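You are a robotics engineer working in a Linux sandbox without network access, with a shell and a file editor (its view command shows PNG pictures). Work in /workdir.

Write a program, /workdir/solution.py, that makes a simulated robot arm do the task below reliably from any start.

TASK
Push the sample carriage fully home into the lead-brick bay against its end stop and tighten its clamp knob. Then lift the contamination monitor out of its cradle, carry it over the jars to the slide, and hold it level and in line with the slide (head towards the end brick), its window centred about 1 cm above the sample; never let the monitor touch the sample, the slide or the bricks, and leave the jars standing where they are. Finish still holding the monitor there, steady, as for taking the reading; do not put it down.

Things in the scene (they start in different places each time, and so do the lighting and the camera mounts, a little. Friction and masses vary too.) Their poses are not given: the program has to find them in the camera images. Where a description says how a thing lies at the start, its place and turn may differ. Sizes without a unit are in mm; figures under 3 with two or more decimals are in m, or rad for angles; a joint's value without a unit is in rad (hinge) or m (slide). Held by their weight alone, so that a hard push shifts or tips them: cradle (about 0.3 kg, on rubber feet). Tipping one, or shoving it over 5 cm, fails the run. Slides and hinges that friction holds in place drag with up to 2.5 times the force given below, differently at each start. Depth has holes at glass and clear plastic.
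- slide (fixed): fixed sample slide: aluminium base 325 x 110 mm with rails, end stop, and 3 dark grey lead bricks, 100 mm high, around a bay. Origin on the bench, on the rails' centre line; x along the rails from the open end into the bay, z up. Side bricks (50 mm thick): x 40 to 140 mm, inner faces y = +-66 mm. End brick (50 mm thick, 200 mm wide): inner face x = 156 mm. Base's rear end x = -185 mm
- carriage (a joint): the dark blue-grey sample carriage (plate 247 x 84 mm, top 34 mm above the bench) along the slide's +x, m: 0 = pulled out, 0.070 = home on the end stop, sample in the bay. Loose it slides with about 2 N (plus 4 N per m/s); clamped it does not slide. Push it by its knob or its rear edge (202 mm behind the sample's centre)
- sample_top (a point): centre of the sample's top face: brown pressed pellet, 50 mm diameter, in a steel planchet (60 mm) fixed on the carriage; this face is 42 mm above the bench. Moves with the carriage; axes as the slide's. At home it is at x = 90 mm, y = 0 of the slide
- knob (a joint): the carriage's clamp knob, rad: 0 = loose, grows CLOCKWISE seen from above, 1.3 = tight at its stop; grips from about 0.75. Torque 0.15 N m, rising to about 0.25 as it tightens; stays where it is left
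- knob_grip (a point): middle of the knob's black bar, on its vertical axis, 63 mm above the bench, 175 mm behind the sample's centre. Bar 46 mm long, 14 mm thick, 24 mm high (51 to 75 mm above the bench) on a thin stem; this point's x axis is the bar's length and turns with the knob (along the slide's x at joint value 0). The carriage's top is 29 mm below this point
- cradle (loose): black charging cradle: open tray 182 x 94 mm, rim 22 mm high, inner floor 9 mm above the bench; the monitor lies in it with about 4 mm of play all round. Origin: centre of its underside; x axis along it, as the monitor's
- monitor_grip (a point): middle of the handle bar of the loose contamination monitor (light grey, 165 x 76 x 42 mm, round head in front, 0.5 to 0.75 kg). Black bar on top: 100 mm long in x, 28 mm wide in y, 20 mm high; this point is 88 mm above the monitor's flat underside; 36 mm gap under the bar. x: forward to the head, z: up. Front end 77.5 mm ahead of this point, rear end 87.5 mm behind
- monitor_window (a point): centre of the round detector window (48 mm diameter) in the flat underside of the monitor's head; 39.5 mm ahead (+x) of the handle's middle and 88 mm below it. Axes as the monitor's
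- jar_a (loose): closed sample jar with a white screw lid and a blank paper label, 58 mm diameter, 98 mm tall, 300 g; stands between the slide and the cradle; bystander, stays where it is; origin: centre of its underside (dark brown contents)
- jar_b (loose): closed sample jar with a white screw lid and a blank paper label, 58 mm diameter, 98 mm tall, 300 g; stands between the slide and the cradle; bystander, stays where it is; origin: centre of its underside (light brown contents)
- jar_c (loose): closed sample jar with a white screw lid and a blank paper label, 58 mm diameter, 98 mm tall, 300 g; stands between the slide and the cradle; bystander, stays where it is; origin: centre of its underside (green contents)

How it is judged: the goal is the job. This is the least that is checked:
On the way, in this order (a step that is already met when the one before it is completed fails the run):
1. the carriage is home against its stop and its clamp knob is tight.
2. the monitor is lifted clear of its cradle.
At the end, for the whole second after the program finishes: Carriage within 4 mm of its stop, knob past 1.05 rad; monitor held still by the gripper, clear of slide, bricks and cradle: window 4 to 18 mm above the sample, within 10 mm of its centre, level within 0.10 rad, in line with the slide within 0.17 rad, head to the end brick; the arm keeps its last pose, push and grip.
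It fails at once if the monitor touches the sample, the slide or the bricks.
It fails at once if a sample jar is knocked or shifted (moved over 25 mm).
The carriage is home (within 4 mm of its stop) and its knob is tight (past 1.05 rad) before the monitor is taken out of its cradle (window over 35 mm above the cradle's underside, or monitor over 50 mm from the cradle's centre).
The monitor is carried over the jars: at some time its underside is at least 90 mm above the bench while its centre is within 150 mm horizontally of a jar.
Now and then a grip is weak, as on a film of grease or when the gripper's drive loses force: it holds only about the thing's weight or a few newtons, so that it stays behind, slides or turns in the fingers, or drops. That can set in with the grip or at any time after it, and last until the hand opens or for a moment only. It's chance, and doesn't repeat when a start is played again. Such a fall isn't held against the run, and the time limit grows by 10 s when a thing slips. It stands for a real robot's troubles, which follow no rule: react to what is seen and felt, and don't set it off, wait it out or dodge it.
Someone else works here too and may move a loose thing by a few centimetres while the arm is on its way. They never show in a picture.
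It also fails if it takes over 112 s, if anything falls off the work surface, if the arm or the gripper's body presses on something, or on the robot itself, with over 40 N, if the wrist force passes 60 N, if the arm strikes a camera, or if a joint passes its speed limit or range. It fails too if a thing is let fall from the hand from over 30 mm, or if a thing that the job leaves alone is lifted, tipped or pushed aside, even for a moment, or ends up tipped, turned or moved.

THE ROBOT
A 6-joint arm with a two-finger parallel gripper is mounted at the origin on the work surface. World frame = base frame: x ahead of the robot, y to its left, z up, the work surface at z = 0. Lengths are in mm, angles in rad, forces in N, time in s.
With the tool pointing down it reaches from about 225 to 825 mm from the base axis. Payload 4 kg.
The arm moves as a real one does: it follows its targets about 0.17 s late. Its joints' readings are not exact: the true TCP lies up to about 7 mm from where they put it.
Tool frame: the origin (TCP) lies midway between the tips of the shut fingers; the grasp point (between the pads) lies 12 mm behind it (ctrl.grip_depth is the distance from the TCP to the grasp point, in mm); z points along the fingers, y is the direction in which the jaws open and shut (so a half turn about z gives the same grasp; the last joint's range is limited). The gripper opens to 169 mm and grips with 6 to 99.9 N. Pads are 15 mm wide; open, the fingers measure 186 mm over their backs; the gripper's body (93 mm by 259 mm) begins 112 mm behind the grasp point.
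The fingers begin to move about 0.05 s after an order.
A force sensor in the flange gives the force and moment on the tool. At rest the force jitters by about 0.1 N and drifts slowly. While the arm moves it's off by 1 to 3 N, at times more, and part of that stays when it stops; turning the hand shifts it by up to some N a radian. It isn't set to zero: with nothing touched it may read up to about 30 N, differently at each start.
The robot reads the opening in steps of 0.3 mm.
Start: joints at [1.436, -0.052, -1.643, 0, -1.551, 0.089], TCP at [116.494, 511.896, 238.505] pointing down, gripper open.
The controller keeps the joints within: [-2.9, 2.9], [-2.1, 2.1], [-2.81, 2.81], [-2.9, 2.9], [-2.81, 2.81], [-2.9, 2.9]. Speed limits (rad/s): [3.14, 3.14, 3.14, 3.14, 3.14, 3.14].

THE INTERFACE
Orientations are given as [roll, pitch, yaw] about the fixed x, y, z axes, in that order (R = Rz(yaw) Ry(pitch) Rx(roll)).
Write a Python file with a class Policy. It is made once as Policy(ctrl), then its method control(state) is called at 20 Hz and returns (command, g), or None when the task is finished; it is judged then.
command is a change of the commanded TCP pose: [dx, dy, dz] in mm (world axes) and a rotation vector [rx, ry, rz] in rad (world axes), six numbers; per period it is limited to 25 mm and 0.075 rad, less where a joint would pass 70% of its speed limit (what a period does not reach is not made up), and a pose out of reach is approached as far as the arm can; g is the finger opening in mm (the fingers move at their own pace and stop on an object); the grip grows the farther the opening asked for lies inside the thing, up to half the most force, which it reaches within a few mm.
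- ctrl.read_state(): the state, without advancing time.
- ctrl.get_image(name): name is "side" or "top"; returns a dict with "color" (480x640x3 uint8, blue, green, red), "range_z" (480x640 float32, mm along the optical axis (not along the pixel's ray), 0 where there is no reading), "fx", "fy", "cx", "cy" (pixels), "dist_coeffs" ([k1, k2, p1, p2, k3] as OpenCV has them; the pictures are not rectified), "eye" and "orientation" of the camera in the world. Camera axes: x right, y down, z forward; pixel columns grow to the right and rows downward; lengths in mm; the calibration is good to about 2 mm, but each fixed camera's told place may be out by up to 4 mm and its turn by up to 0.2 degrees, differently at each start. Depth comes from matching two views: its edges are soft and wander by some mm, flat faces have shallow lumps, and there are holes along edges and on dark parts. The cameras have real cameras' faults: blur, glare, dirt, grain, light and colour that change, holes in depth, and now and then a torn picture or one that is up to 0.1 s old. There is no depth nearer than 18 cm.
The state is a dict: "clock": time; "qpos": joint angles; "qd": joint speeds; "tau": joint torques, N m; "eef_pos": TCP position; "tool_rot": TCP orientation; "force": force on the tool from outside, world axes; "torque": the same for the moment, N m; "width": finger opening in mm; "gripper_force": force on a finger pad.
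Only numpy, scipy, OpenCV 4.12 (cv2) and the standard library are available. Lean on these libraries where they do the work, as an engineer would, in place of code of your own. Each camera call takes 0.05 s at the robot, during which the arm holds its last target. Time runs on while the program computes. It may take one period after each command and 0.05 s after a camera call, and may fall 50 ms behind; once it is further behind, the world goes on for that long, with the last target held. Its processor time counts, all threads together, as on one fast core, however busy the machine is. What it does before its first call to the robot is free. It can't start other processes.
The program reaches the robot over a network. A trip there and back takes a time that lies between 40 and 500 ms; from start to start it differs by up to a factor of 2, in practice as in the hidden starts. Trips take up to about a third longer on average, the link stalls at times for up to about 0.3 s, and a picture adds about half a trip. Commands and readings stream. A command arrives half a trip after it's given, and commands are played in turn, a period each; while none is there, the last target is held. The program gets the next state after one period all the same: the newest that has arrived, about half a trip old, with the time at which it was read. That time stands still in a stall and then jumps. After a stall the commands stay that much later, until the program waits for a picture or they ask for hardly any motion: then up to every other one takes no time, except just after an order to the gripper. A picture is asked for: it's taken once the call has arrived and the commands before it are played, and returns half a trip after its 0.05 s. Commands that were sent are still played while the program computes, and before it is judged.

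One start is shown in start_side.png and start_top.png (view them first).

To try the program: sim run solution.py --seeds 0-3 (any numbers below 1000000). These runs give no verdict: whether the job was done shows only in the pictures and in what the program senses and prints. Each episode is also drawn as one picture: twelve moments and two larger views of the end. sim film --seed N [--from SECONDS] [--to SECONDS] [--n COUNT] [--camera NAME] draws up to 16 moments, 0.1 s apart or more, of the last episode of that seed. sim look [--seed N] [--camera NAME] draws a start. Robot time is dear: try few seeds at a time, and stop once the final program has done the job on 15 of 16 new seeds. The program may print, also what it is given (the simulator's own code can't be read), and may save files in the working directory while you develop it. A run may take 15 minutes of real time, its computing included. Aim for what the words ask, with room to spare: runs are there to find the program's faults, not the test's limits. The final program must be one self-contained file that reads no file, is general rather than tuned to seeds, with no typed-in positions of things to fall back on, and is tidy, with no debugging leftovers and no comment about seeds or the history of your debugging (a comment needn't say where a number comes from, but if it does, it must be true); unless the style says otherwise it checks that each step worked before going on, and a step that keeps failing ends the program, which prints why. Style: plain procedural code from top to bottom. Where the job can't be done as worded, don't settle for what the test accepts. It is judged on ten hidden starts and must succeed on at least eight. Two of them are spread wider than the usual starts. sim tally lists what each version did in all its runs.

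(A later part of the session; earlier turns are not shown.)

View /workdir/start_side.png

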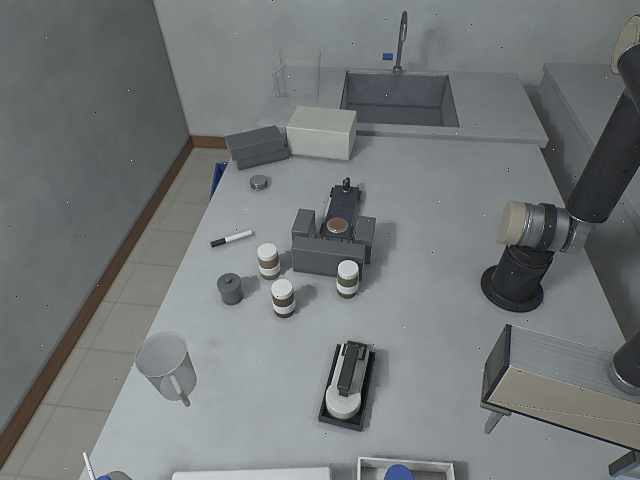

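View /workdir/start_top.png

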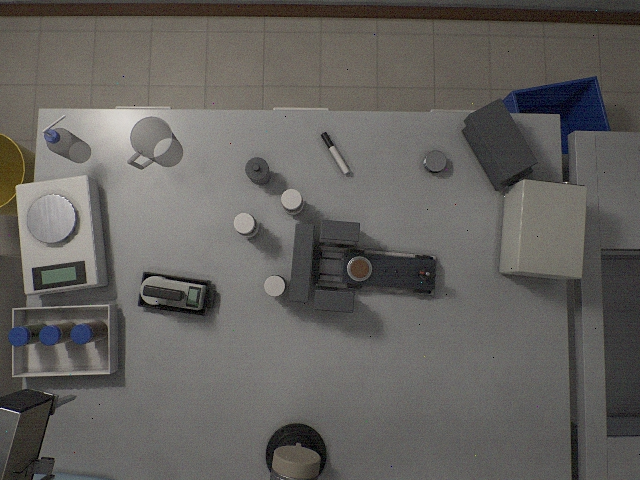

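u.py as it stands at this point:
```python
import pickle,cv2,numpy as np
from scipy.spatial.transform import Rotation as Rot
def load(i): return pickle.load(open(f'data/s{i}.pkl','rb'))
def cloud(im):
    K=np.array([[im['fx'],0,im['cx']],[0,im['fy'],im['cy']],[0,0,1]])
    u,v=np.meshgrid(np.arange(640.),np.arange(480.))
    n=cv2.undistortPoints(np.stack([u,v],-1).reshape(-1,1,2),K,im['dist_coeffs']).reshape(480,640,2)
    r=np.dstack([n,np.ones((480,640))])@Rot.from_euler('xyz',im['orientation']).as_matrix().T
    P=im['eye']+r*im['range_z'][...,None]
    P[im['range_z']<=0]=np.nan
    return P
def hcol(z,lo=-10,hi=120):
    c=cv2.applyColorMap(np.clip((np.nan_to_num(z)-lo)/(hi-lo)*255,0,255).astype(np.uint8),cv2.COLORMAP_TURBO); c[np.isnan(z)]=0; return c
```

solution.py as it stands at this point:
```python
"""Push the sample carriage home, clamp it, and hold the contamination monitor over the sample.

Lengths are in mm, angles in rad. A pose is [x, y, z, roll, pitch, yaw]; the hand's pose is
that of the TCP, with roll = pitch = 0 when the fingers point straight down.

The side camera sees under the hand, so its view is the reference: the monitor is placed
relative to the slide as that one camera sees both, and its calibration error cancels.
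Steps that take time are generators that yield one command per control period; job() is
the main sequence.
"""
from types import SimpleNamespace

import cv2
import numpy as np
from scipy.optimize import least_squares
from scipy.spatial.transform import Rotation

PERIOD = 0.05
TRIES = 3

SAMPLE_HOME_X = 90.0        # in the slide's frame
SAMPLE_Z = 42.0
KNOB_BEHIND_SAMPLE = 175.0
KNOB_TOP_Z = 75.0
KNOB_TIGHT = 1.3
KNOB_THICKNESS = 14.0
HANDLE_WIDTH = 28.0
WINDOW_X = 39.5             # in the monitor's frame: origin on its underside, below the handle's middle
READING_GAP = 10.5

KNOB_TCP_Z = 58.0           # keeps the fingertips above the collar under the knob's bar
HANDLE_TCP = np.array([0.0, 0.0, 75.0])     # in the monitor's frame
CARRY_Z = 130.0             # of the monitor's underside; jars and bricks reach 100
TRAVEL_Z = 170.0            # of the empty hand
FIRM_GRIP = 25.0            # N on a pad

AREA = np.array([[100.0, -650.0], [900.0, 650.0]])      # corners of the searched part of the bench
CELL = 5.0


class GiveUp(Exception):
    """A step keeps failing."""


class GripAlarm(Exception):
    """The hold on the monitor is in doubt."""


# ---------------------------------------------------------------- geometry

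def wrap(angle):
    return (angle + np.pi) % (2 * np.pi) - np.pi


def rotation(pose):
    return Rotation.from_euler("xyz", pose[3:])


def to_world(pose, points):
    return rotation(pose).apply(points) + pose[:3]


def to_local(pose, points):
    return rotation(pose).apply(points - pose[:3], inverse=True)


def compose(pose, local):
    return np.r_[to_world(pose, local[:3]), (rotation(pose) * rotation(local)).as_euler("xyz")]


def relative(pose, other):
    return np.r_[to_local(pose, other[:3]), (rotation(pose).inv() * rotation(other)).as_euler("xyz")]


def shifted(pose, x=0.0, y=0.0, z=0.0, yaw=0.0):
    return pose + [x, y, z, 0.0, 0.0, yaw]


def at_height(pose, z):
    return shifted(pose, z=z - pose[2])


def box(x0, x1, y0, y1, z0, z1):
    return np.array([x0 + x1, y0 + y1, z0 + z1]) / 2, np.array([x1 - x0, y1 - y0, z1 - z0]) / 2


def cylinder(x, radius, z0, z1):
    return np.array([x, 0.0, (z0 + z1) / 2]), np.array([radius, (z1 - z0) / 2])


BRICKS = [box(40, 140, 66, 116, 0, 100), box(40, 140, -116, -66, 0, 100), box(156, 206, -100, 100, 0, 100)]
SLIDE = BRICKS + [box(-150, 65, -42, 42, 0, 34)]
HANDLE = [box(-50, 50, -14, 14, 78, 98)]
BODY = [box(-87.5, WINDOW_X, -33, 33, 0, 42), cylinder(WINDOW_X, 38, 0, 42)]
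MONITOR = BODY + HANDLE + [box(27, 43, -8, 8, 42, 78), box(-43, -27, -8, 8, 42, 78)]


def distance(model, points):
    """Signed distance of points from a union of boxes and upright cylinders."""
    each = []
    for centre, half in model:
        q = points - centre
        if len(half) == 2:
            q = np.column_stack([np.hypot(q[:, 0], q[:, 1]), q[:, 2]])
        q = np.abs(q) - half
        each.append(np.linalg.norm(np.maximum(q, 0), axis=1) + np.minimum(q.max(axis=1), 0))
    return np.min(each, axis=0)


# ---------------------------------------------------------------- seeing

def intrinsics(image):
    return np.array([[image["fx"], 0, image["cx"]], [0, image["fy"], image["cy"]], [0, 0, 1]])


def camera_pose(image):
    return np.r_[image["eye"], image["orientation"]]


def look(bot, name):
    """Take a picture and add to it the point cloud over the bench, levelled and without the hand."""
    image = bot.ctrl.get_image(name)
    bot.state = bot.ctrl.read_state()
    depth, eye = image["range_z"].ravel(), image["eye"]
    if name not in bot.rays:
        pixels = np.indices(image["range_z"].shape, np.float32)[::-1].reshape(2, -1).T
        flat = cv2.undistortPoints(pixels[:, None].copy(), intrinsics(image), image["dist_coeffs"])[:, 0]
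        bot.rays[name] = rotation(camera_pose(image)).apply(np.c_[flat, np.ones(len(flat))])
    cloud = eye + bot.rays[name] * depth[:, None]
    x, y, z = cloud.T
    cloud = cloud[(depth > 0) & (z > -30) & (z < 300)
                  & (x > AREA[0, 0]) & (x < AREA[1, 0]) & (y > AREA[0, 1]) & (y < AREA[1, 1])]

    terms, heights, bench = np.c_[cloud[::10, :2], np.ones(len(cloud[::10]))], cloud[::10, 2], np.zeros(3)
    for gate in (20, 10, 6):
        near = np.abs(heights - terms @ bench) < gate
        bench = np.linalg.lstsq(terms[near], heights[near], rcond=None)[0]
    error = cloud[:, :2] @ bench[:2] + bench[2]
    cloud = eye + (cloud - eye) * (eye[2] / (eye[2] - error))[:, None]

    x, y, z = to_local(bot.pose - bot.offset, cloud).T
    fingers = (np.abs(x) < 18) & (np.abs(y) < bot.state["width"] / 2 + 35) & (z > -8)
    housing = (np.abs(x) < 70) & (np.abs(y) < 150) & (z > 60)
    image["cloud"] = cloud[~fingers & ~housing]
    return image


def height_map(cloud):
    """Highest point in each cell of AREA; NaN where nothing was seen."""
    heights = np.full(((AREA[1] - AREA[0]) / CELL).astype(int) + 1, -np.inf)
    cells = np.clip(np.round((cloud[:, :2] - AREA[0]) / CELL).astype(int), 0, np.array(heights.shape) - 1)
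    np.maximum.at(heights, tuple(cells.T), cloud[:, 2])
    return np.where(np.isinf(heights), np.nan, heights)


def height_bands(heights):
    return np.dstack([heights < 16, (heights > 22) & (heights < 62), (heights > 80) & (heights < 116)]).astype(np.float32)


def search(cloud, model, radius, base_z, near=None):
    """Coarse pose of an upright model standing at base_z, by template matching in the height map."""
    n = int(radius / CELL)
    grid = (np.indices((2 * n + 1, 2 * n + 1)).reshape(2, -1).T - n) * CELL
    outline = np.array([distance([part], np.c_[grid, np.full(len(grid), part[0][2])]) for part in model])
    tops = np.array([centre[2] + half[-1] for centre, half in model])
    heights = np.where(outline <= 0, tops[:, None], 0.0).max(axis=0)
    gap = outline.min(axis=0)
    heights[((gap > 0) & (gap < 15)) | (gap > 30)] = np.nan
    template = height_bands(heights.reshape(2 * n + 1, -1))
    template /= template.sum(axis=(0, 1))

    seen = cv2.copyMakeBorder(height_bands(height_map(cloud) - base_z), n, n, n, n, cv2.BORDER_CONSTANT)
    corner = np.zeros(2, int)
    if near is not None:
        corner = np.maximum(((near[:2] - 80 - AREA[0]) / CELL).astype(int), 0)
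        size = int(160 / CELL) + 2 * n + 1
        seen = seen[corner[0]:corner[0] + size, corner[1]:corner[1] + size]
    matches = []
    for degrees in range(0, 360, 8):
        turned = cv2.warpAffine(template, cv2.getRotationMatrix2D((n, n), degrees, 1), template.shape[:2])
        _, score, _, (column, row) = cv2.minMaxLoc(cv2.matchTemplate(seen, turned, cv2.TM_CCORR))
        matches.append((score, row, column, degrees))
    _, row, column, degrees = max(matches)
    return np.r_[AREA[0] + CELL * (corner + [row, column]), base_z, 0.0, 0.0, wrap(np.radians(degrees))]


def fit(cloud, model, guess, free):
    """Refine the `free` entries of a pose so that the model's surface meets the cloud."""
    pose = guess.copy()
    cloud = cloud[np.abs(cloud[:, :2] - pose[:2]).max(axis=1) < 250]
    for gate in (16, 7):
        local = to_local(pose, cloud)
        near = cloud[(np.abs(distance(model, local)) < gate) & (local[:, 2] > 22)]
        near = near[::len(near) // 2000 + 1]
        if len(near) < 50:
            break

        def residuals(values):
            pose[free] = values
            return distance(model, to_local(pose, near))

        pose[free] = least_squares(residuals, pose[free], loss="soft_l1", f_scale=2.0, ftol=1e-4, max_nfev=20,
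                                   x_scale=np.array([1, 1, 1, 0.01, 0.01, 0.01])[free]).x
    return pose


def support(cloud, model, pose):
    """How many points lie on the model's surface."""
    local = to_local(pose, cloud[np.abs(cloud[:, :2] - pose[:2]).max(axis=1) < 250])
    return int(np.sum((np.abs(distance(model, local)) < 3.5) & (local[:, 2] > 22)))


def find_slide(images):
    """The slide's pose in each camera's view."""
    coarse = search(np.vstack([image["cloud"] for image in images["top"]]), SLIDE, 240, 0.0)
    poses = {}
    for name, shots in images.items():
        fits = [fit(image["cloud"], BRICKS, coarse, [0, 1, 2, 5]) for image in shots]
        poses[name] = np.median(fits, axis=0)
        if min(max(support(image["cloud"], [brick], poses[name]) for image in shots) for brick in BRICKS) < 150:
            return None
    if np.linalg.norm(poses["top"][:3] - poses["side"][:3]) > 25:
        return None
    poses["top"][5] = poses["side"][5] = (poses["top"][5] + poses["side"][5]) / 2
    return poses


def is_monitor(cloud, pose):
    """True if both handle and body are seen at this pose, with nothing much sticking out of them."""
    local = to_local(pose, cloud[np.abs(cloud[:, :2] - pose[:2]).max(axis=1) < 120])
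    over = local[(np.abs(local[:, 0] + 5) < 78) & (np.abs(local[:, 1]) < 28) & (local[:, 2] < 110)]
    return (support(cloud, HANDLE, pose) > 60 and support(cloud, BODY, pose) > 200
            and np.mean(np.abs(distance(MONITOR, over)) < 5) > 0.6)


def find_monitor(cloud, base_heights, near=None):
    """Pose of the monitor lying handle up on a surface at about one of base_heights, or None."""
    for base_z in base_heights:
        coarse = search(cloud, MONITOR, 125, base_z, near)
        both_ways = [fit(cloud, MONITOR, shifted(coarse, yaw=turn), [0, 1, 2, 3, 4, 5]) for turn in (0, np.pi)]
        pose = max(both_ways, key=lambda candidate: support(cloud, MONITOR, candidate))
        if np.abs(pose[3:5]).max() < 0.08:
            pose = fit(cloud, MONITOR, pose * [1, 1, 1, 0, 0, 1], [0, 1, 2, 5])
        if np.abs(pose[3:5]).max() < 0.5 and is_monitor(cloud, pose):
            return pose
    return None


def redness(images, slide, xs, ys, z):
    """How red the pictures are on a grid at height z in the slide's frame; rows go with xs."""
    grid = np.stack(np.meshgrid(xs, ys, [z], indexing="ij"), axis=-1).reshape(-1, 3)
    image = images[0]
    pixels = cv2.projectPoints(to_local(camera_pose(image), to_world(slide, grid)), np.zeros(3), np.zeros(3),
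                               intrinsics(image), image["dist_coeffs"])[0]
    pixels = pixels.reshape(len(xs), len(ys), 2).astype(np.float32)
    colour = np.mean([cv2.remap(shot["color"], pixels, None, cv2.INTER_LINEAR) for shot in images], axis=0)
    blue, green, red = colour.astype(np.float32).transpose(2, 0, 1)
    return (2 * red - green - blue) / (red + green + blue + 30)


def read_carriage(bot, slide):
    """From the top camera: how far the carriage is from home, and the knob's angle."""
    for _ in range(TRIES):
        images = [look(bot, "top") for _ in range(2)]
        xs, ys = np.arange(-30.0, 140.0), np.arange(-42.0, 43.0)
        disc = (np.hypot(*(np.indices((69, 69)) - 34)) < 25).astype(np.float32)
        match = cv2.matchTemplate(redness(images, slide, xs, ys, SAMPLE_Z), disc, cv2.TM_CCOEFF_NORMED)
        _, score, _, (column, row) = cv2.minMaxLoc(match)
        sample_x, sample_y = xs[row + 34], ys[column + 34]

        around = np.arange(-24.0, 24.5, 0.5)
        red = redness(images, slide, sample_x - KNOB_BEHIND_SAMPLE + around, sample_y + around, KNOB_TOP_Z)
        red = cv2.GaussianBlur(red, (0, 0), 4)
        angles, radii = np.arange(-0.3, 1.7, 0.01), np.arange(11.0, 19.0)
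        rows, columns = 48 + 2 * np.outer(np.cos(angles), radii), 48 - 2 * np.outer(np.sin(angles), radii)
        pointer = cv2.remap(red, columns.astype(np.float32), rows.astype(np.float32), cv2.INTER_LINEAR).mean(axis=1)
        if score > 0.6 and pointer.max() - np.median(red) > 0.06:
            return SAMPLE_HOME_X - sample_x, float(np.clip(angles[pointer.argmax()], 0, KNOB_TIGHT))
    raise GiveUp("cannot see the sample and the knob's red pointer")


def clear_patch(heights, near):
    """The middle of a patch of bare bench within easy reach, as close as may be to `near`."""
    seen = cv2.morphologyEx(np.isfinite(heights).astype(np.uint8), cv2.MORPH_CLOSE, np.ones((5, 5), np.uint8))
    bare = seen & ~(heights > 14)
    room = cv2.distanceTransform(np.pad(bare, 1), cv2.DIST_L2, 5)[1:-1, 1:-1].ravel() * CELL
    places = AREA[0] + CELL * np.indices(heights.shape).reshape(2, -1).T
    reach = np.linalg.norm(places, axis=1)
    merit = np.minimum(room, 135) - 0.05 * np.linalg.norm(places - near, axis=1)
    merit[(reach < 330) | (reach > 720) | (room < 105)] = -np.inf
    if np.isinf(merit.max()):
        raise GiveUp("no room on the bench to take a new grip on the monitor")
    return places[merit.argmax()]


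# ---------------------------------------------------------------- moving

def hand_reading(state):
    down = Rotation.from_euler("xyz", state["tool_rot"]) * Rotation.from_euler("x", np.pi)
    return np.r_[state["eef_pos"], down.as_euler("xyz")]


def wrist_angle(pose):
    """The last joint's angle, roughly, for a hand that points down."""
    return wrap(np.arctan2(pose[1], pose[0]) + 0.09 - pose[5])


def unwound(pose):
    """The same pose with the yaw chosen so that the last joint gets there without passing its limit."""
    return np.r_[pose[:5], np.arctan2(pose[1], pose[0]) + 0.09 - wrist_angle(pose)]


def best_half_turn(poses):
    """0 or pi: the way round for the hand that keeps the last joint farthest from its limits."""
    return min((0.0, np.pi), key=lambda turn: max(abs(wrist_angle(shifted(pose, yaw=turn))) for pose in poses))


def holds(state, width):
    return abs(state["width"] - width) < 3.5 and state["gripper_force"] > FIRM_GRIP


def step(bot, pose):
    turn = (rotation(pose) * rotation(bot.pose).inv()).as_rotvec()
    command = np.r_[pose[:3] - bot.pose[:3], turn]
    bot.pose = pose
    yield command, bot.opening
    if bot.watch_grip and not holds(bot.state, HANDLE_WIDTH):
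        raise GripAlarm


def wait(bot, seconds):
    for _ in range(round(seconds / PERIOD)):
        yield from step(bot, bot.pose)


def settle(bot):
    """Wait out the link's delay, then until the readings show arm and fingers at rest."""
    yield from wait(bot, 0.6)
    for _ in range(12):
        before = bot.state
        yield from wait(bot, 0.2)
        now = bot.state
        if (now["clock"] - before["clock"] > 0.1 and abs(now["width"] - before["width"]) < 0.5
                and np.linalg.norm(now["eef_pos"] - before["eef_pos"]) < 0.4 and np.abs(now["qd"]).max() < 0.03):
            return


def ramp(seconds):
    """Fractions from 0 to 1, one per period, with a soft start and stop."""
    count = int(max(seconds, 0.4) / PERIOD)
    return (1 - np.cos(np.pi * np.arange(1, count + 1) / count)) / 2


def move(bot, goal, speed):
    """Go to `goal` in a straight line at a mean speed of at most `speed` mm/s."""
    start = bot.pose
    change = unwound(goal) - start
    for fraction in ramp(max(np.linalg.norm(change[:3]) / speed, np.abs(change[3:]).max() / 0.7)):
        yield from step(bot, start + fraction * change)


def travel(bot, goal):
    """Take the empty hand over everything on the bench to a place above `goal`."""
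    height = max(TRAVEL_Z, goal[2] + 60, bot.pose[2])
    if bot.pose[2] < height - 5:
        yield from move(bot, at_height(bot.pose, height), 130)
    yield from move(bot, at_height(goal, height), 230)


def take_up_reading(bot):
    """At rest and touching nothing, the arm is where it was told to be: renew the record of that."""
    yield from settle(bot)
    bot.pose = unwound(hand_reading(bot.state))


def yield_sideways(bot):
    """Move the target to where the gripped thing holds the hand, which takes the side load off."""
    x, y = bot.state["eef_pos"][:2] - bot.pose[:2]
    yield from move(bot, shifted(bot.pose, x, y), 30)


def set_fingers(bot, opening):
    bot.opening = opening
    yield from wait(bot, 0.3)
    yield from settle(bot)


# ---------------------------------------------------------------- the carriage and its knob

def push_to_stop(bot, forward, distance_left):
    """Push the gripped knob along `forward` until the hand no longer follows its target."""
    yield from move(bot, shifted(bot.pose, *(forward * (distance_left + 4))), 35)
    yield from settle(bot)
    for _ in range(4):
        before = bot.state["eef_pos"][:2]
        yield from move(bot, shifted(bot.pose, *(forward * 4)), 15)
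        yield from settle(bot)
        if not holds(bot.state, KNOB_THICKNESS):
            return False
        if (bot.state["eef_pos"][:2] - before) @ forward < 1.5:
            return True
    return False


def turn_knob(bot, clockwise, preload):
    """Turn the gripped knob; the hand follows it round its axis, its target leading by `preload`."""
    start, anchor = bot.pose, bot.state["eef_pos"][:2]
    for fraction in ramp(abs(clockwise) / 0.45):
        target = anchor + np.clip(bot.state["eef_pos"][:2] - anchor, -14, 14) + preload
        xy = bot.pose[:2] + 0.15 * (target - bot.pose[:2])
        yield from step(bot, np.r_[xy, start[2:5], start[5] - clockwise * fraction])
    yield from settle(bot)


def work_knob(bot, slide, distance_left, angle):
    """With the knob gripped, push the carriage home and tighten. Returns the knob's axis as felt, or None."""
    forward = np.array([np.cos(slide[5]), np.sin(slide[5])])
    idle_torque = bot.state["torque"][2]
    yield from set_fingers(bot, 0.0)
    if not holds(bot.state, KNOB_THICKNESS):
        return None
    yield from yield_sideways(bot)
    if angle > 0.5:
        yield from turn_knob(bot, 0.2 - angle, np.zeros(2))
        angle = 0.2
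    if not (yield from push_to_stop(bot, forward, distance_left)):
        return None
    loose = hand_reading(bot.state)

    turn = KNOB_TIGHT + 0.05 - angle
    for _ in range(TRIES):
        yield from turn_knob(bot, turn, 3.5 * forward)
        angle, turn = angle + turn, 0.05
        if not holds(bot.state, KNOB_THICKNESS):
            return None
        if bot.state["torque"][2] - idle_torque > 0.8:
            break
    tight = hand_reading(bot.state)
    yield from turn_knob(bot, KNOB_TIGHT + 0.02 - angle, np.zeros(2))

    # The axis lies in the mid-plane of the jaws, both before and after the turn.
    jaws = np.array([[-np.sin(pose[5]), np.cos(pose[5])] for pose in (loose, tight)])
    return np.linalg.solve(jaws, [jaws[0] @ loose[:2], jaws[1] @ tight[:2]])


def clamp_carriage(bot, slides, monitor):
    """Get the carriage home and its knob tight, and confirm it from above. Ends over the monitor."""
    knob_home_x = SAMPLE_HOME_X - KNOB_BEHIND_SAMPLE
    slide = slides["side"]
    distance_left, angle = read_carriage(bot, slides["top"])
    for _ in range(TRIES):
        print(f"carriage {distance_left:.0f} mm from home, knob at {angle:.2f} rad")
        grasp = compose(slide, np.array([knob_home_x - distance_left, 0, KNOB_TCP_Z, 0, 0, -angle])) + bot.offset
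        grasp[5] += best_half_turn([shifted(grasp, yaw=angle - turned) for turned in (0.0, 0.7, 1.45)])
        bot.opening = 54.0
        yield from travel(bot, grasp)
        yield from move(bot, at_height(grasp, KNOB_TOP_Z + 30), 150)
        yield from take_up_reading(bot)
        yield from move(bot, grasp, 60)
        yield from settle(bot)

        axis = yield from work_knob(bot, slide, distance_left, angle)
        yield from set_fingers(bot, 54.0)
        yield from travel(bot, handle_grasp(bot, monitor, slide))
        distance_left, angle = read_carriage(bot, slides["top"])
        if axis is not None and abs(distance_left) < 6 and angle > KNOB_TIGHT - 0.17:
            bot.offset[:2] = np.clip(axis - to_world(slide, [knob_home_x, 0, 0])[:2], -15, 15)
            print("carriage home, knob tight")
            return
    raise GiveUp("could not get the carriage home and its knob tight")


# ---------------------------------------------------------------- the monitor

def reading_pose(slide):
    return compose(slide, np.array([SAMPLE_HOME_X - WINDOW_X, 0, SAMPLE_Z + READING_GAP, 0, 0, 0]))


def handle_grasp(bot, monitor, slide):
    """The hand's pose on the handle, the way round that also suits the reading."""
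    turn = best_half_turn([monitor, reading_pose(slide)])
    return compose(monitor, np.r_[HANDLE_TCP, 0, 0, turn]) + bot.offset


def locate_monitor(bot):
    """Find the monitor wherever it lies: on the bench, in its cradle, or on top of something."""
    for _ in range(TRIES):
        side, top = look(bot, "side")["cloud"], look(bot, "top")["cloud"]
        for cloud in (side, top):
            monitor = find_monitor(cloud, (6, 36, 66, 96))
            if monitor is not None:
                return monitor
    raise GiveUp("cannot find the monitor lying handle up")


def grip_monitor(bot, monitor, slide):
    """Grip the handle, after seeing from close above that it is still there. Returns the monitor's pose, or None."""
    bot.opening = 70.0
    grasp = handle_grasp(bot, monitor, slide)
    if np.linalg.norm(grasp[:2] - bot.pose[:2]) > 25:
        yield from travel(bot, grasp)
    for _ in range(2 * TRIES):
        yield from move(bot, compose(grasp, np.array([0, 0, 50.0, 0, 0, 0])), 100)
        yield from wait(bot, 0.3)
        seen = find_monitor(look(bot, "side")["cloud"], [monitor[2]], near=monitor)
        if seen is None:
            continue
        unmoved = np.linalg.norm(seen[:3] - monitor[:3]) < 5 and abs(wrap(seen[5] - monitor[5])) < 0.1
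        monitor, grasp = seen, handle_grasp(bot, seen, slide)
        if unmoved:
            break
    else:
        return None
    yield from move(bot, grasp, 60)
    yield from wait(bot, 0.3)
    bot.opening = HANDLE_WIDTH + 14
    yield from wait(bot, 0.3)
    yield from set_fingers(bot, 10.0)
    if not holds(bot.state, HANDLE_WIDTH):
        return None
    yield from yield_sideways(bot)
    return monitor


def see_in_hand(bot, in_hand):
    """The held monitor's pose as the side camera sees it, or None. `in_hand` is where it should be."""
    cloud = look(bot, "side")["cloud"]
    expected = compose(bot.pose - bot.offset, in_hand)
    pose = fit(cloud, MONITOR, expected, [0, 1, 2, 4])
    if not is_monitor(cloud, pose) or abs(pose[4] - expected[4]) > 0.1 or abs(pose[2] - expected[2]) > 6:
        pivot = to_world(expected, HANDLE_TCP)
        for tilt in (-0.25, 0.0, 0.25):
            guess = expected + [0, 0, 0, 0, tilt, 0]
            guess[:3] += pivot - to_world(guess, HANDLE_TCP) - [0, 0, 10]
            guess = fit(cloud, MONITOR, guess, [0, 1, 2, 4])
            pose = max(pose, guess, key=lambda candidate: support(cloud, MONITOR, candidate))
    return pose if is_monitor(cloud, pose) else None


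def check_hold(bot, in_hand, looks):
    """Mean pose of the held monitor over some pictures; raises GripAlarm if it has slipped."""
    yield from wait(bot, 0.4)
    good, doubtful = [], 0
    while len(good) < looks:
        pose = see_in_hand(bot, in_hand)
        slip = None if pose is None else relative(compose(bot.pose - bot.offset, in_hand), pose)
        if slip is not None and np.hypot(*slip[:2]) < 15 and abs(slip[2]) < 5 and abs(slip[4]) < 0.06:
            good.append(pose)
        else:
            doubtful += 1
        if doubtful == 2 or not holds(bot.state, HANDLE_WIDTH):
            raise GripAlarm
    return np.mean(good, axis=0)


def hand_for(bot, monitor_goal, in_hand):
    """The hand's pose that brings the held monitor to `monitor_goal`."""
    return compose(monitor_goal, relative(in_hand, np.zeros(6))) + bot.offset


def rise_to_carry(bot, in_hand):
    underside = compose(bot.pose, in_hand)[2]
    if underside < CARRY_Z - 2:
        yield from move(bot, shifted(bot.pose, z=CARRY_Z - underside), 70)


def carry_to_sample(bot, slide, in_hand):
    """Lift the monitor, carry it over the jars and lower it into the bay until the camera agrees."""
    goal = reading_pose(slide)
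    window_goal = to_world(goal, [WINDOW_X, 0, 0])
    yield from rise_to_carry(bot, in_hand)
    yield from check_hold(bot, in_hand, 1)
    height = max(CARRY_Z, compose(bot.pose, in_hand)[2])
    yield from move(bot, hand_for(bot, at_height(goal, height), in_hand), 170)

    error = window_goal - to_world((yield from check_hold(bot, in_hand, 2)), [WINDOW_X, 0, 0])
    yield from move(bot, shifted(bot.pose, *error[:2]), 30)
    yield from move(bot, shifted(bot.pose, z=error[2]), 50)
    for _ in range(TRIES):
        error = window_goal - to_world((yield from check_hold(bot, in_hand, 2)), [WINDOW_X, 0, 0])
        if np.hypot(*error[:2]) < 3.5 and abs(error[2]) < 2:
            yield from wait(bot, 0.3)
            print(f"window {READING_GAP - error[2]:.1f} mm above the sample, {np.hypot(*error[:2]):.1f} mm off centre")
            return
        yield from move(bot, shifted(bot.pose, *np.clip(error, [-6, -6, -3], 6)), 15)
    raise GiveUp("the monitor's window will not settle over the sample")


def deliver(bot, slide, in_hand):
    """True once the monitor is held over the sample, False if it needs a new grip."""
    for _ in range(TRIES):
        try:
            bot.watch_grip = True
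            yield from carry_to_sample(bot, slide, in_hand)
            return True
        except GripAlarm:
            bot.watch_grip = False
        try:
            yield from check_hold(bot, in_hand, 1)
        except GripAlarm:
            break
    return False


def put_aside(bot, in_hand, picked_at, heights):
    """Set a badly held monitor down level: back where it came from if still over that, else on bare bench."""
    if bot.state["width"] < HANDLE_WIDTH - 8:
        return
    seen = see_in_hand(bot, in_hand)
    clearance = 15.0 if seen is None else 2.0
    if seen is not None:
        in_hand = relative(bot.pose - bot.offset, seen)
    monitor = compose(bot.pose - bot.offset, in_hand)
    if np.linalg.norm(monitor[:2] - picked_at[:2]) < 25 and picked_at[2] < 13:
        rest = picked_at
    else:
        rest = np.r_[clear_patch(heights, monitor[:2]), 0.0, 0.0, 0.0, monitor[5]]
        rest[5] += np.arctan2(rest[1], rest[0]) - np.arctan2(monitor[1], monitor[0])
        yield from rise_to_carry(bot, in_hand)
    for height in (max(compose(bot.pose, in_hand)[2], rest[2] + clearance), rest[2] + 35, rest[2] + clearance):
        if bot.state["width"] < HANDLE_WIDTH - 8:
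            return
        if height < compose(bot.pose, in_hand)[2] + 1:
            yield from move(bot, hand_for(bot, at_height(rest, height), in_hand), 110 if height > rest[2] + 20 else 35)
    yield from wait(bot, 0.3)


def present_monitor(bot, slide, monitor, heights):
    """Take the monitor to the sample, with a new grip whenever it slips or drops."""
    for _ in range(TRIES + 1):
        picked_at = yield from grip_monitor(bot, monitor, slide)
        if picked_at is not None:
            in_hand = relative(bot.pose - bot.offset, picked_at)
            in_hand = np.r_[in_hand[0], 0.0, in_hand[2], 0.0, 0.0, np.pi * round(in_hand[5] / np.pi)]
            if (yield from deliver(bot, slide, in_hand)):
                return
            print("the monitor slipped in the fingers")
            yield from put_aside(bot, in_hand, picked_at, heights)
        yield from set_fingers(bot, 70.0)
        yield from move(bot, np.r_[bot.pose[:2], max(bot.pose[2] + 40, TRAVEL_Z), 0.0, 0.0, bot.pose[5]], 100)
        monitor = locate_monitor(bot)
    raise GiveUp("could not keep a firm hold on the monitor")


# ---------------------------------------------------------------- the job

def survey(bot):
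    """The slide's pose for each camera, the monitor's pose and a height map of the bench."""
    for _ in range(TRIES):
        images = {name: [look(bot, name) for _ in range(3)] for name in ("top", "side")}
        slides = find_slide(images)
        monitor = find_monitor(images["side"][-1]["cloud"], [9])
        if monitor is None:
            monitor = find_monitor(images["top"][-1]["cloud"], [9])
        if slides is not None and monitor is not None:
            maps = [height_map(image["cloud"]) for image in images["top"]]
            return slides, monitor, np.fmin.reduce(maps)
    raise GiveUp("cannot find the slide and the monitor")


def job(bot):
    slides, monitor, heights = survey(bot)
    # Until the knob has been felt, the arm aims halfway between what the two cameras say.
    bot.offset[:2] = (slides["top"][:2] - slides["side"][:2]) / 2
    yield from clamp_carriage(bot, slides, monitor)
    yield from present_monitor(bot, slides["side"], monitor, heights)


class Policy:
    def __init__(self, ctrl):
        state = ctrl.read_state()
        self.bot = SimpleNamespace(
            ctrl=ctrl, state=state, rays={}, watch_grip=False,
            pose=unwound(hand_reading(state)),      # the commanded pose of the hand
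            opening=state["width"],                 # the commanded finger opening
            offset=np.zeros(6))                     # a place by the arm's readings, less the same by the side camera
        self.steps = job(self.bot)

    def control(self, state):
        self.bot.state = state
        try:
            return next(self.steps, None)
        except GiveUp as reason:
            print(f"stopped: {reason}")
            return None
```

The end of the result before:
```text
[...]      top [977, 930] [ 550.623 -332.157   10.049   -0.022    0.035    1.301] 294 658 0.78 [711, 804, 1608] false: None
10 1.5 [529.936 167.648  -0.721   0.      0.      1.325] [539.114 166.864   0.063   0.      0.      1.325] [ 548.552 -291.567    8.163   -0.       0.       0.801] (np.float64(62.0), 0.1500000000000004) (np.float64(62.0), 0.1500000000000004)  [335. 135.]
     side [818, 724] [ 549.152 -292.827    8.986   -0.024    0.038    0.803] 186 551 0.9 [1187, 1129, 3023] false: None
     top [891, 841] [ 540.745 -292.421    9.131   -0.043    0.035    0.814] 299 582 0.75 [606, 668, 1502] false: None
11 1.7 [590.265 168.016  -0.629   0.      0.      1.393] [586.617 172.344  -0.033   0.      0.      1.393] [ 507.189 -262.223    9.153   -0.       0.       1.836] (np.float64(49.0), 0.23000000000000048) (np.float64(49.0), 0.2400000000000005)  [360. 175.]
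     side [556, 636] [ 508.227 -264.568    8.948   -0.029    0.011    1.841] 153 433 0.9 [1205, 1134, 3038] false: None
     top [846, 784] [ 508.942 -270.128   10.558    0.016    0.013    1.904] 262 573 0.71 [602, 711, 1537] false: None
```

```bash
cd /workdir; python3 - <<'E'
s=open('solution.py').read()
a=s.index('def find_monitor('); b=s.index('def read_carriage(')
s=s[:a]+'''def find_monitor(cloud, base_heights, heading, near=None):
    """Pose of the monitor lying handle up at about one of base_heights, its head roughly along `heading`; or None."""
    for base_z in base_heights:
        pose = search(cloud, MONITOR, 125, base_z, near)
        if np.cos(pose[5] - heading) < 0:
            pose[5] += np.pi
        pose = fit(cloud, MONITOR, pose, [0, 1, 2, 3, 4, 5])
        if np.abs(pose[3:5]).max() < 0.08:
            pose = fit(cloud, MONITOR, pose * [1, 1, 1, 0, 0, 1], [0, 1, 2, 5])
        if np.abs(pose[3:5]).max() < 0.5 and is_monitor(cloud, pose):
            return pose
    return None


def tint(images, channel, frame, xs, ys, z):
    """How much one colour channel stands out, on a grid at height z in `frame`; rows go with xs."""
    grid = np.stack(np.meshgrid(xs, ys, [z], indexing="ij"), axis=-1).reshape(-1, 3)
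    image = images[0]
    pixels = cv2.projectPoints(to_local(camera_pose(image), to_world(frame, grid)), np.zeros(3), np.zeros(3),
                               intrinsics(image), image["dist_coeffs"])[0]
    pixels = pixels.reshape(len(xs), len(ys), 2).astype(np.float32)
    colour = np.mean([cv2.remap(shot["color"], pixels, None, cv2.INTER_LINEAR) for shot in images], axis=0)
    total = colour.sum(axis=2)
    return ((3 * colour[..., channel] - total) / (total + 30)).astype(np.float32)


def head_first(images, pose):
    """The monitor's pose the right way round: its green display is at the rear."""
    xs, ys = np.arange(-76.0, -58.0), np.arange(-15.0, 16.0)
    return max((pose, shifted(pose, yaw=np.pi)), key=lambda way: tint(images, GREEN, way, xs, ys, 44.0).mean())


'''+s[b:]
s=s.replace('redness(images, slide,','tint(images, RED, slide,')
s=s.replace('CELL = 5.0\n','CELL = 5.0\nGREEN, RED = 1, 2           # colour channels\n')
s=s.replace('support(cloud, HANDLE, pose) > 60 and support(cloud, BODY, pose) > 200','support(cloud, HANDLE, pose) > 35 and support(cloud, BODY, pose) > 150')
s=s.replace('def locate_monitor(bot):','def locate_monitor(bot, heading):').replace('find_monitor(cloud, (6, 36, 66, 96))','find_monitor(cloud, (6, 36, 66, 96), heading)')
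s=s.replace('[monitor[2]], near=monitor)','[monitor[2]], monitor[5], near=monitor)')
s=s.replace('''        monitor = find_monitor(images["side"][-1]["cloud"], [9])
        if monitor is None:
            monitor = find_monitor(images["top"][-1]["cloud"], [9])
        if slides is not None and monitor is not None:
            maps = [height_map(image["cloud"]) for image in images["top"]]
            return slides, monitor, np.fmin.reduce(maps)
''','''        above = np.vstack([image["cloud"] for image in images["top"]])
        rough = head_first(images["top"], search(above, MONITOR, 125, CRADLE_FLOOR_Z))
        monitor = find_monitor(images["side"][-1]["cloud"], [CRADLE_FLOOR_Z], rough[5], near=rough)
        if slides is not None and monitor is not None:
            return slides, monitor, np.fmin.reduce([height_map(image["cloud"]) for image in images["top"]])
''')
s=s.replace('READING_GAP = 10.5\n','CRADLE_FLOOR_Z = 9.0\nREADING_GAP = 10.5\n')
s=s.replace('''        picked_at = yield from grip_monitor(bot, monitor, slide)
''','''        picked_at = yield from grip_monitor(bot, monitor, slide)
        heading = monitor[5]
''').replace('''heights)
        yield from set_fingers(bot, 70.0)''','''heights)
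            heading = compose(bot.pose, in_hand)[5]
        yield from set_fingers(bot, 70.0)''').replace('locate_monitor(bot)\n','locate_monitor(bot, heading)\n')
open('solution.py','w').write(s)
E
cat > t.py <<'E'
from u import load; from solution import *; import time
np.set_printoptions(precision=3,suppress=True,linewidth=200)
class C:
    def __init__(s,i): s.d=load(i); s.k=0
    def read_state(s): return s.d['st']
    def get_image(s,n): s.k+=1; return dict(s.d[n][s.k%4])
for i in range(12):
    bot=Policy(C(i)).bot; sl,m,h=survey(bot)
    ims=[look(bot,'top') for _ in range(3)]; p=search(np.vstack([k['cloud'] for k in ims]),MONITOR,125,9)
    print(i,m,p[5],[round(tint(ims,GREEN,w,np.arange(-76.,-58),np.arange(-15.,16),44).mean(),3) for w in (p,shifted(p,yaw=np.pi))])
E
python3 t.py
cat > dev_tail.py <<'E'

# ---- development instrumentation
import pickle, time
np.set_printoptions(precision=3,suppress=True,linewidth=200)
_print=print; _B=[None]; _LOG=[]; _IM=[]
def print(*a): _print(round(_B[0].state['clock'],1),*a)
def _trace(name,gen,show):
    f=globals()[name]
    if gen:
        def g(*a,**k):
            r=yield from f(*a,**k); print(name,show(r,*a)); return r
    else:
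        def g(*a,**k):
            r=f(*a,**k); print(name,show(r,*a)); return r
    globals()[name]=g
def _st(b): return 'lag',(hand_reading(b.state)-b.pose)[:3].round(1),'F',(b.state['force']-_LOG[0][2]['force']).round(1),'Tz',round(b.state['torque'][2]-_LOG[0][2]['torque'][2],2),'w',round(b.state['width'],1),round(b.state['gripper_force'])
def _s(b): return ' '.join(map(str,_st(b)))
def _sih(r,b,ih):
    if r is None: return None
    return relative(compose(b.pose-b.offset,ih),r),r[:3]
_trace('read_carriage',0,lambda r,*a:np.array(r))
_trace('find_monitor',0,lambda r,*a:r)
_trace('see_in_hand',0,_sih)
for n in ('push_to_stop','turn_knob','set_fingers','grip_monitor','rise_to_carry','put_aside'): _trace(n,1,lambda r,b,*a:f'{r} {_s(b)}')
_trace('clamp_carriage',1,lambda r,b,s,m:(b.offset[:2],s['top'][:2]-s['side'][:2]))
_look=look
def look(b,n):
    im=_look(b,n); _IM.append((n,b.state,b.pose.copy(),b.offset.copy(),{k:v for k,v in im.items() if k!='cloud'})); return im
_P=Policy
class Policy(_P):
    def control(s,st):
        _B[0]=s.bot; _LOG.append((s.bot.pose,s.bot.opening,st))
        r=_P.control(s,st)
        if r is None:
            print('end',_s(s.bot),'max q6',max(abs(l[2]['qpos'][5]) for l in _LOG))
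            pickle.dump((_LOG,_IM),open('data/r_%d.pkl'%round(_IM[0][4]['eye'][0]*100),'wb')); print('saved',round(_IM[0][4]['eye'][0]*100))
        return r
E
cat solution.py dev_tail.py > dev.py; sim run dev.py --seeds 0-1
```

```text
0 [ 448.151 -168.405   10.435   -0.       0.       2.136] 2.094395102393195 [np.float32(0.085), np.float32(0.021)]
1 [523.855 361.472   9.1     0.      0.      1.264] 1.2566370614359172 [np.float32(0.077), np.float32(-0.007)]
2 [392.905 348.478   9.916   0.      0.      1.347] 1.3962634015954638 [np.float32(0.083), np.float32(-0.002)]
3 [ 647.282 -180.151    8.51     0.       0.       1.3  ] 1.2566370614359172 [np.float32(0.077), np.float32(0.018)]
4 [549.548 296.497   9.721   0.      0.      0.887] 0.8377580409572785 [np.float32(0.067), np.float32(-0.003)]
5 [ 550.986 -322.66     8.943   -0.       0.       0.699] 0.6981317007977319 [np.float32(0.088), np.float32(0.02)]
6 [430.847 309.334   9.161  -0.      0.      2.016] 1.9547687622336491 [np.float32(0.081), np.float32(-0.003)]
7 [572.92  219.007   9.029   0.      0.      1.628] 1.675516081914557 [np.float32(0.068), np.float32(0.005)]
8 [ 508.695 -200.87     9.363    0.      -0.       1.398] 1.3962634015954638 [np.float32(0.069), np.float32(0.014)]
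9 [ 546.239 -336.147   10.261    0.      -0.       1.325] 1.2566370614359172 [np.float32(0.075), np.float32(0.017)]
10 [ 548.552 -291.567    8.163   -0.       0.       0.801] 0.8377580409572785 [np.float32(0.078), np.float32(0.018)]
11 [ 507.189 -262.223    9.153   -0.       0.       1.836] 1.8151424220741026 [np.float32(0.066), np.float32(0.011)]
seed 0: stopped at 84.48 s: the program stopped with an error, or used up its computing time (84.48 s, 6.47 s of it while the program computed)
  peaks (forces smoothed over 0.04 s; joint_speed as a share of its limit): {'wrist_N': 17.11, 'joint_speed': 0.29}
  printed:
    Traceback (most recent call last):
      File "/workdir/dev.py", line 731, in control
        pickle.dump((_LOG,_IM),open('data/r_%d.pkl'%round(_IM[0][4]['eye'][0]*100),'wb')); print('saved',round(_IM[0][4]['eye'][0]*100))
        ~~~~~~~~~~~^^^^^^^^^^^^^^^^^^^^^^^^^^^^^^^^^^^^^^^^^^^^^^^^^^^^^^^^^^^^^^^^^^^^^^
    OSError: [Errno 27] File too large
    2.6 find_monitor [ 446.885 -167.996    9.219   -0.       0.       2.105]
    4.5 read_carriage [70.   0.2]
    4.5 carriage 70 mm from home, knob at 0.20 rad
    11.6 set_fingers None lag [ 4.1 -2.2  0.1] F [10.5 -2.4 -5.3] Tz 0.1 w 13.9 50
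    16.1 push_to_stop True lag [-2.4 -7.8 -0.1] F [ -3.1 -10.9  12.3] Tz 0.17 w 13.9 50
    19.5 turn_knob None lag [-0.9 -2.8  0.5] F [  4.7 -11.8   8.2] Tz 0.95 w 13.9 51
    20.7 turn_knob None lag [-0.3 -0.8  0.5] F [  7.5 -10.3   7.1] Tz 0.34 w 13.9 50
    21.8 set_fingers None lag [-0.3  0.5 -0.4] F [ 7.8 -8.6 -0.3] Tz -0.02 w 54.0 0
    25.0 read_carriage [0.  1.3]
    25.0 carriage home, knob tight
    25.0 clamp_carriage (array([8.142, 0.179]), array([7.264, 0.891]))
    26.2 find_monitor [ 447.178 -167.815    9.589    0.       0.       2.107]
    28.8 set_fingers None lag [-2.  -0.9  0.1] F [ -0.2 -18.5   5.2] Tz 0.16 w 27.7 50
    29.2 grip_monitor [ 447.178 -167.815    9.589    0.       0.       2.107] lag [ 0.  -0.   0.1] F [ -0.2 -18.9   5.2] Tz 0.16 w 27.7 50
    30.9 rise_to_carry None lag [  0.1   0.  -30.2] F [  2.9 -17.6  -6. ] Tz -0.02 w 27.7 50
    31.8 see_in_hand None
    32.4 see_in_hand None
    33.4 see_in_hand None
    34.0 see_in_hand None
    34.0 the monitor slipped in the fingers
    34.6 see_in_hand None
    36.8 put_aside None lag [-0.2  0.   3. ] F [  3.3 -17.5  -5.8] Tz -0.0 w 27.7 50
    37.9 set_fingers None lag [ 0.3 -0.3  0.2] F [  3.2 -17.8   0. ] Tz 0.01 w 69.9 0
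    39.5 find_monitor [ 446.579 -167.835    9.03    -0.       0.       2.107]
    41.1 find_monitor [ 447.636 -168.495   10.493    0.      -0.       2.12 ]
    43.7 set_fingers None lag [-2.2 -1.   0.1] F [ -0.5 -18.6   5.9] Tz 0.1 w 27.7 50
    44.1 grip_monitor [ 447.636 -168.495   10.493    0.      -0.       2.12 ] lag [-0.  -0.   0.1] F [ -0.5 -18.2   6. ] Tz 0.09 w 27.7 50
    45.8 rise_to_carry None lag [  0.   -0.  -21.2] F [  4.2 -17.5  -6.1] Tz 0.01 w 27.7 50
    46.7 see_in_hand None
    47.3 see_in_hand None
    48.4 see_in_hand None
    49.0 see_in_hand None
    49.0 the monitor slipped in the fingers
    49.6 see_in_hand None
    51.8 put_aside None lag [-0.   0.1  5.9] F [  3.  -17.   -5.8] Tz -0.01 w 27.7 50
    52.9 set_fingers None lag [ 0.3 -0.3  0.3] F [  3.9 -17.6  -0.3] Tz -0.0 w 69.9 0
    54.5 find_monitor [ 449.809 -167.74     9.79    -0.       0.       2.098]
    56.1 find_monitor [ 448.399 -167.307    9.773    0.       0.       2.097]
    58.7 set_fingers None lag [-1.6 -0.4  0. ] F [  0.1 -19.1   5.2] Tz 0.2 w 27.7 50
    59.1 grip_monitor [ 448.399 -167.307    9.773    0.       0.       2.097] lag [-0.  0.  0.] F [ -0.2 -18.7   4.8] Tz 0.24 w 27.7 50
    60.8 rise_to_carry None lag [  0.   -0.1 -19.4] F [  3.6 -17.2  -6.2] Tz 0.0 w 27.7 50
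    61.7 see_in_hand None
    62.3 see_in_hand None
    63.3 see_in_hand None
    63.9 see_in_hand None
    63.9 the monitor slipped in the fingers
    64.5 see_in_hand None
    66.7 put_aside None lag [ 0.1 -0.1 11.1] F [  3.9 -18.1  -5.1] Tz -0.01 w 27.7 50
    67.8 set_fingers None lag [ 0.7 -0.3  0.3] F [  3.2 -17.6   0.4] Tz -0.0 w 69.9 0
    69.4 find_monitor [ 447.252 -167.085    9.063    0.       0.       2.087]
    71.0 find_monitor [ 447.028 -167.098    9.792    0.      -0.       2.122]
    73.7 set_fingers None lag [-1.6 -0.5  0. ] F [  0.8 -19.    4.8] Tz 0.22 w 27.7 50
    74.1 grip_monitor [ 447.028 -167.098    9.792    0.      -0.       2.122] lag [0. 0. 0.] F [  0.6 -19.2   4.4] Tz 0.23 w 27.7 50
    75.8 rise_to_carry None lag [  0.1  -0.1 -30.2] F [  3.7 -16.7  -5.9] Tz 0.01 w 27.7 50
    76.6 see_in_hand None
    77.3 see_in_hand None
    78.3 see_in_hand None
    78.9 see_in_hand None
    78.9 the monitor slipped in the fingers
    79.5 see_in_hand None
    81.7 put_aside None lag [-0.1 -0.   3.9] F [  2.8 -17.5  -5.5] Tz 0.0 w 27.7 50
    82.8 set_fingers None lag [ 0.2 -0.4  0.2] F [  3.4 -17.4   0.4] Tz -0.01 w 69.9 0
    84.3 find_monitor [ 449.671 -166.077    9.503   -0.       0.       2.111]
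    84.3 stopped: could not keep a firm hold on the monitor
    84.3 end lag [-0.1  0.1 -0.3] F [  3.1 -16.8  -0.8] Tz 0.0 w 69.9 0 max q6 0.9617304122873348
seed 1: stopped at 94.19 s: the program stopped with an error, or used up its computing time (94.19 s, 6.53 s of it while the program computed)
  peaks (forces smoothed over 0.04 s; joint_speed as a share of its limit): {'wrist_N': 22.95, 'joint_speed': 0.36}
  printed:
    Traceback (most recent call last):
      File "/workdir/dev.py", line 731, in control
        pickle.dump((_LOG,_IM),open('data/r_%d.pkl'%round(_IM[0][4]['eye'][0]*100),'wb')); print('saved',round(_IM[0][4]['eye'][0]*100))
        ~~~~~~~~~~~^^^^^^^^^^^^^^^^^^^^^^^^^^^^^^^^^^^^^^^^^^^^^^^^^^^^^^^^^^^^^^^^^^^^^^
    OSError: [Errno 27] File too large
    3.4 find_monitor [523.683 361.062   8.966   0.      0.      1.272]
    5.7 read_carriage [44.    0.09]
    5.7 carriage 44 mm from home, knob at 0.09 rad
    14.6 set_fingers None lag [ 5.7  2.  -0.3] F [9.8 2.1 0.1] Tz 0.09 w 13.9 50
    18.3 push_to_stop True lag [ 1.6 -6.8 -0.4] F [11.6 -6.7 -1.7] Tz 0.19 w 13.9 50
    21.9 turn_knob None lag [ 2.1 -5.   0.1] F [ 4.5 -7.7 -1.9] Tz 0.96 w 13.9 52
    23.1 turn_knob None lag [ 0.7 -1.4  0.1] F [-0.3 -2.8  2.9] Tz 0.32 w 13.9 50
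    24.2 set_fingers None lag [-1.9  0.7 -1. ] F [-5.  -0.7 -0.3] Tz -0.05 w 54.0 0
    29.2 read_carriage [-3.   1.3]
    29.2 carriage home, knob tight
    29.2 clamp_carriage (array([ 7.007, -1.82 ]), array([1.031, 4.488]))
    30.4 find_monitor [523.543 361.324   8.698   0.      0.      1.27 ]
    33.1 set_fingers None lag [-2.8  0.5 -0.6] F [-2.8 -0.1  1.3] Tz 0.01 w 27.5 50
    33.5 grip_monitor [523.543 361.324   8.698   0.      0.      1.27 ] lag [ 0.  -0.  -0.6] F [-2.9 -0.7  1.5] Tz 0.02 w 27.5 50
    35.2 rise_to_carry None lag [ -0.    0.  -27.5] F [-0.5 -1.  -5.7] Tz -0.01 w 27.5 50
    36.2 see_in_hand None
    37.0 see_in_hand None
    38.1 see_in_hand None
    38.9 see_in_hand None
    38.9 the monitor slipped in the fingers
    39.7 see_in_hand None
    41.9 put_aside None lag [ 0.2 -0.3  7.9] F [ 0.2 -0.6 -4.7] Tz -0.0 w 27.5 50
    43.0 set_fingers None lag [0.1 0.1 0.1] F [-0.6  0.  -0.3] Tz -0.01 w 69.9 0
    44.9 find_monitor [526.057 361.458   9.255   0.      0.      1.281]
    46.6 find_monitor [526.742 361.95    8.844   0.     -0.      1.275]
    49.3 set_fingers None lag [-2.4  0.2 -0.2] F [-4.2  1.2  5.6] Tz -0.03 w 27.5 50
    49.7 grip_monitor [526.742 361.95    8.844   0.     -0.      1.275] lag [-0.   0.  -0.2] F [-3.9  1.3  5.5] Tz -0.03 w 27.5 50
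    51.4 rise_to_carry None lag [ -0.1   0.1 -27.5] F [ 0.2 -0.1 -4.9] Tz -0.0 w 27.5 50
    52.4 see_in_hand None
    53.2 see_in_hand None
    54.4 see_in_hand None
    55.2 see_in_hand None
    55.2 the monitor slipped in the fingers
    56.0 see_in_hand None
    58.2 put_aside None lag [ 0.  -0.1  7.5] F [-0.4  0.5 -6. ] Tz -0.01 w 27.5 50
    59.3 set_fingers None lag [0.1 0.  0.1] F [-0.5 -0.  -0.2] Tz -0.02 w 69.9 0
    61.2 find_monitor [529.634 361.558   9.145   0.      0.      1.312]
    63.0 find_monitor [529.375 361.409   8.889   0.     -0.      1.309]
    65.7 set_fingers None lag [-2.  -0.3 -0.2] F [-4.1  1.4  5.2] Tz -0.01 w 27.5 50
    66.1 grip_monitor [529.375 361.409   8.889   0.     -0.      1.309] lag [ 0.  -0.  -0.2] F [-4.   1.6  5. ] Tz -0.02 w 27.5 50
    67.8 rise_to_carry None lag [ -0.   -0.  -27.5] F [-0.5  0.5 -4.8] Tz -0.01 w 27.5 50
    68.8 see_in_hand None
    69.5 see_in_hand None
    70.7 see_in_hand None
    71.5 see_in_hand None
    71.5 the monitor slipped in the fingers
    72.3 see_in_hand None
    74.6 put_aside None lag [ 0.  -0.1  7.5] F [-0.3 -0.6 -5.3] Tz -0.01 w 27.5 50
    75.7 set_fingers None lag [ 0.6 -0.6  0. ] F [0.2 0.4 0.5] Tz -0.01 w 69.9 0
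    77.5 find_monitor [536.507 358.346  16.472  -0.197   0.02    1.315]
    79.3 find_monitor [535.887 359.887  15.623  -0.19   -0.008   1.289]
    82.0 set_fingers None lag [-1.3  1.5 -0.5] F [-1.8  0.4  0.9] Tz -0.01 w 27.5 50
    82.4 grip_monitor [535.887 359.887  15.623  -0.19   -0.008   1.289] lag [ 0.   0.  -0.5] F [-1.6  0.3  0.9] Tz -0.02 w 27.5 50
    84.0 rise_to_carry None lag [ -0.3   0.4 -29. ] F [-1.4  0.5 -3.9] Tz 0.0 w 27.5 50
    85.0 see_in_hand (array([ 0.444, -3.274, -0.124,  0.   ,  0.017,  0.003]), array([537.623, 359.845, 130.501]))
    89.3 see_in_hand (array([ 6.002, -0.78 ,  2.867,  0.   ,  0.008,  0.   ]), array([ 570.974, -178.779,  132.867]))
    89.9 see_in_hand (array([ 4.658, -0.162,  2.711,  0.   ,  0.009,  0.   ]), array([ 570.663, -180.224,  132.711]))
    93.0 see_in_hand (array([7.366, 0.004, 1.008, 0.   , 0.   , 0.   ]), array([ 570.613, -182.921,   50.314]))
    93.6 see_in_hand (array([ 6.294,  0.437,  1.692, -0.   , -0.004,  0.   ]), array([ 570.423, -184.061,   50.999]))
    94.0 window 9.5 mm above the sample, 1.7 mm off centre
    94.0 end lag [-0.2  0.  -0.3] F [ 2.6  2.5 -4.8] Tz 0.02 w 27.5 50 max q6 2.165935375177314
seed 0 drawn, picture: /workdir/pics/film_16_0.png
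seed 1 drawn, picture: /workdir/pics/film_16_1.png
2 run
```

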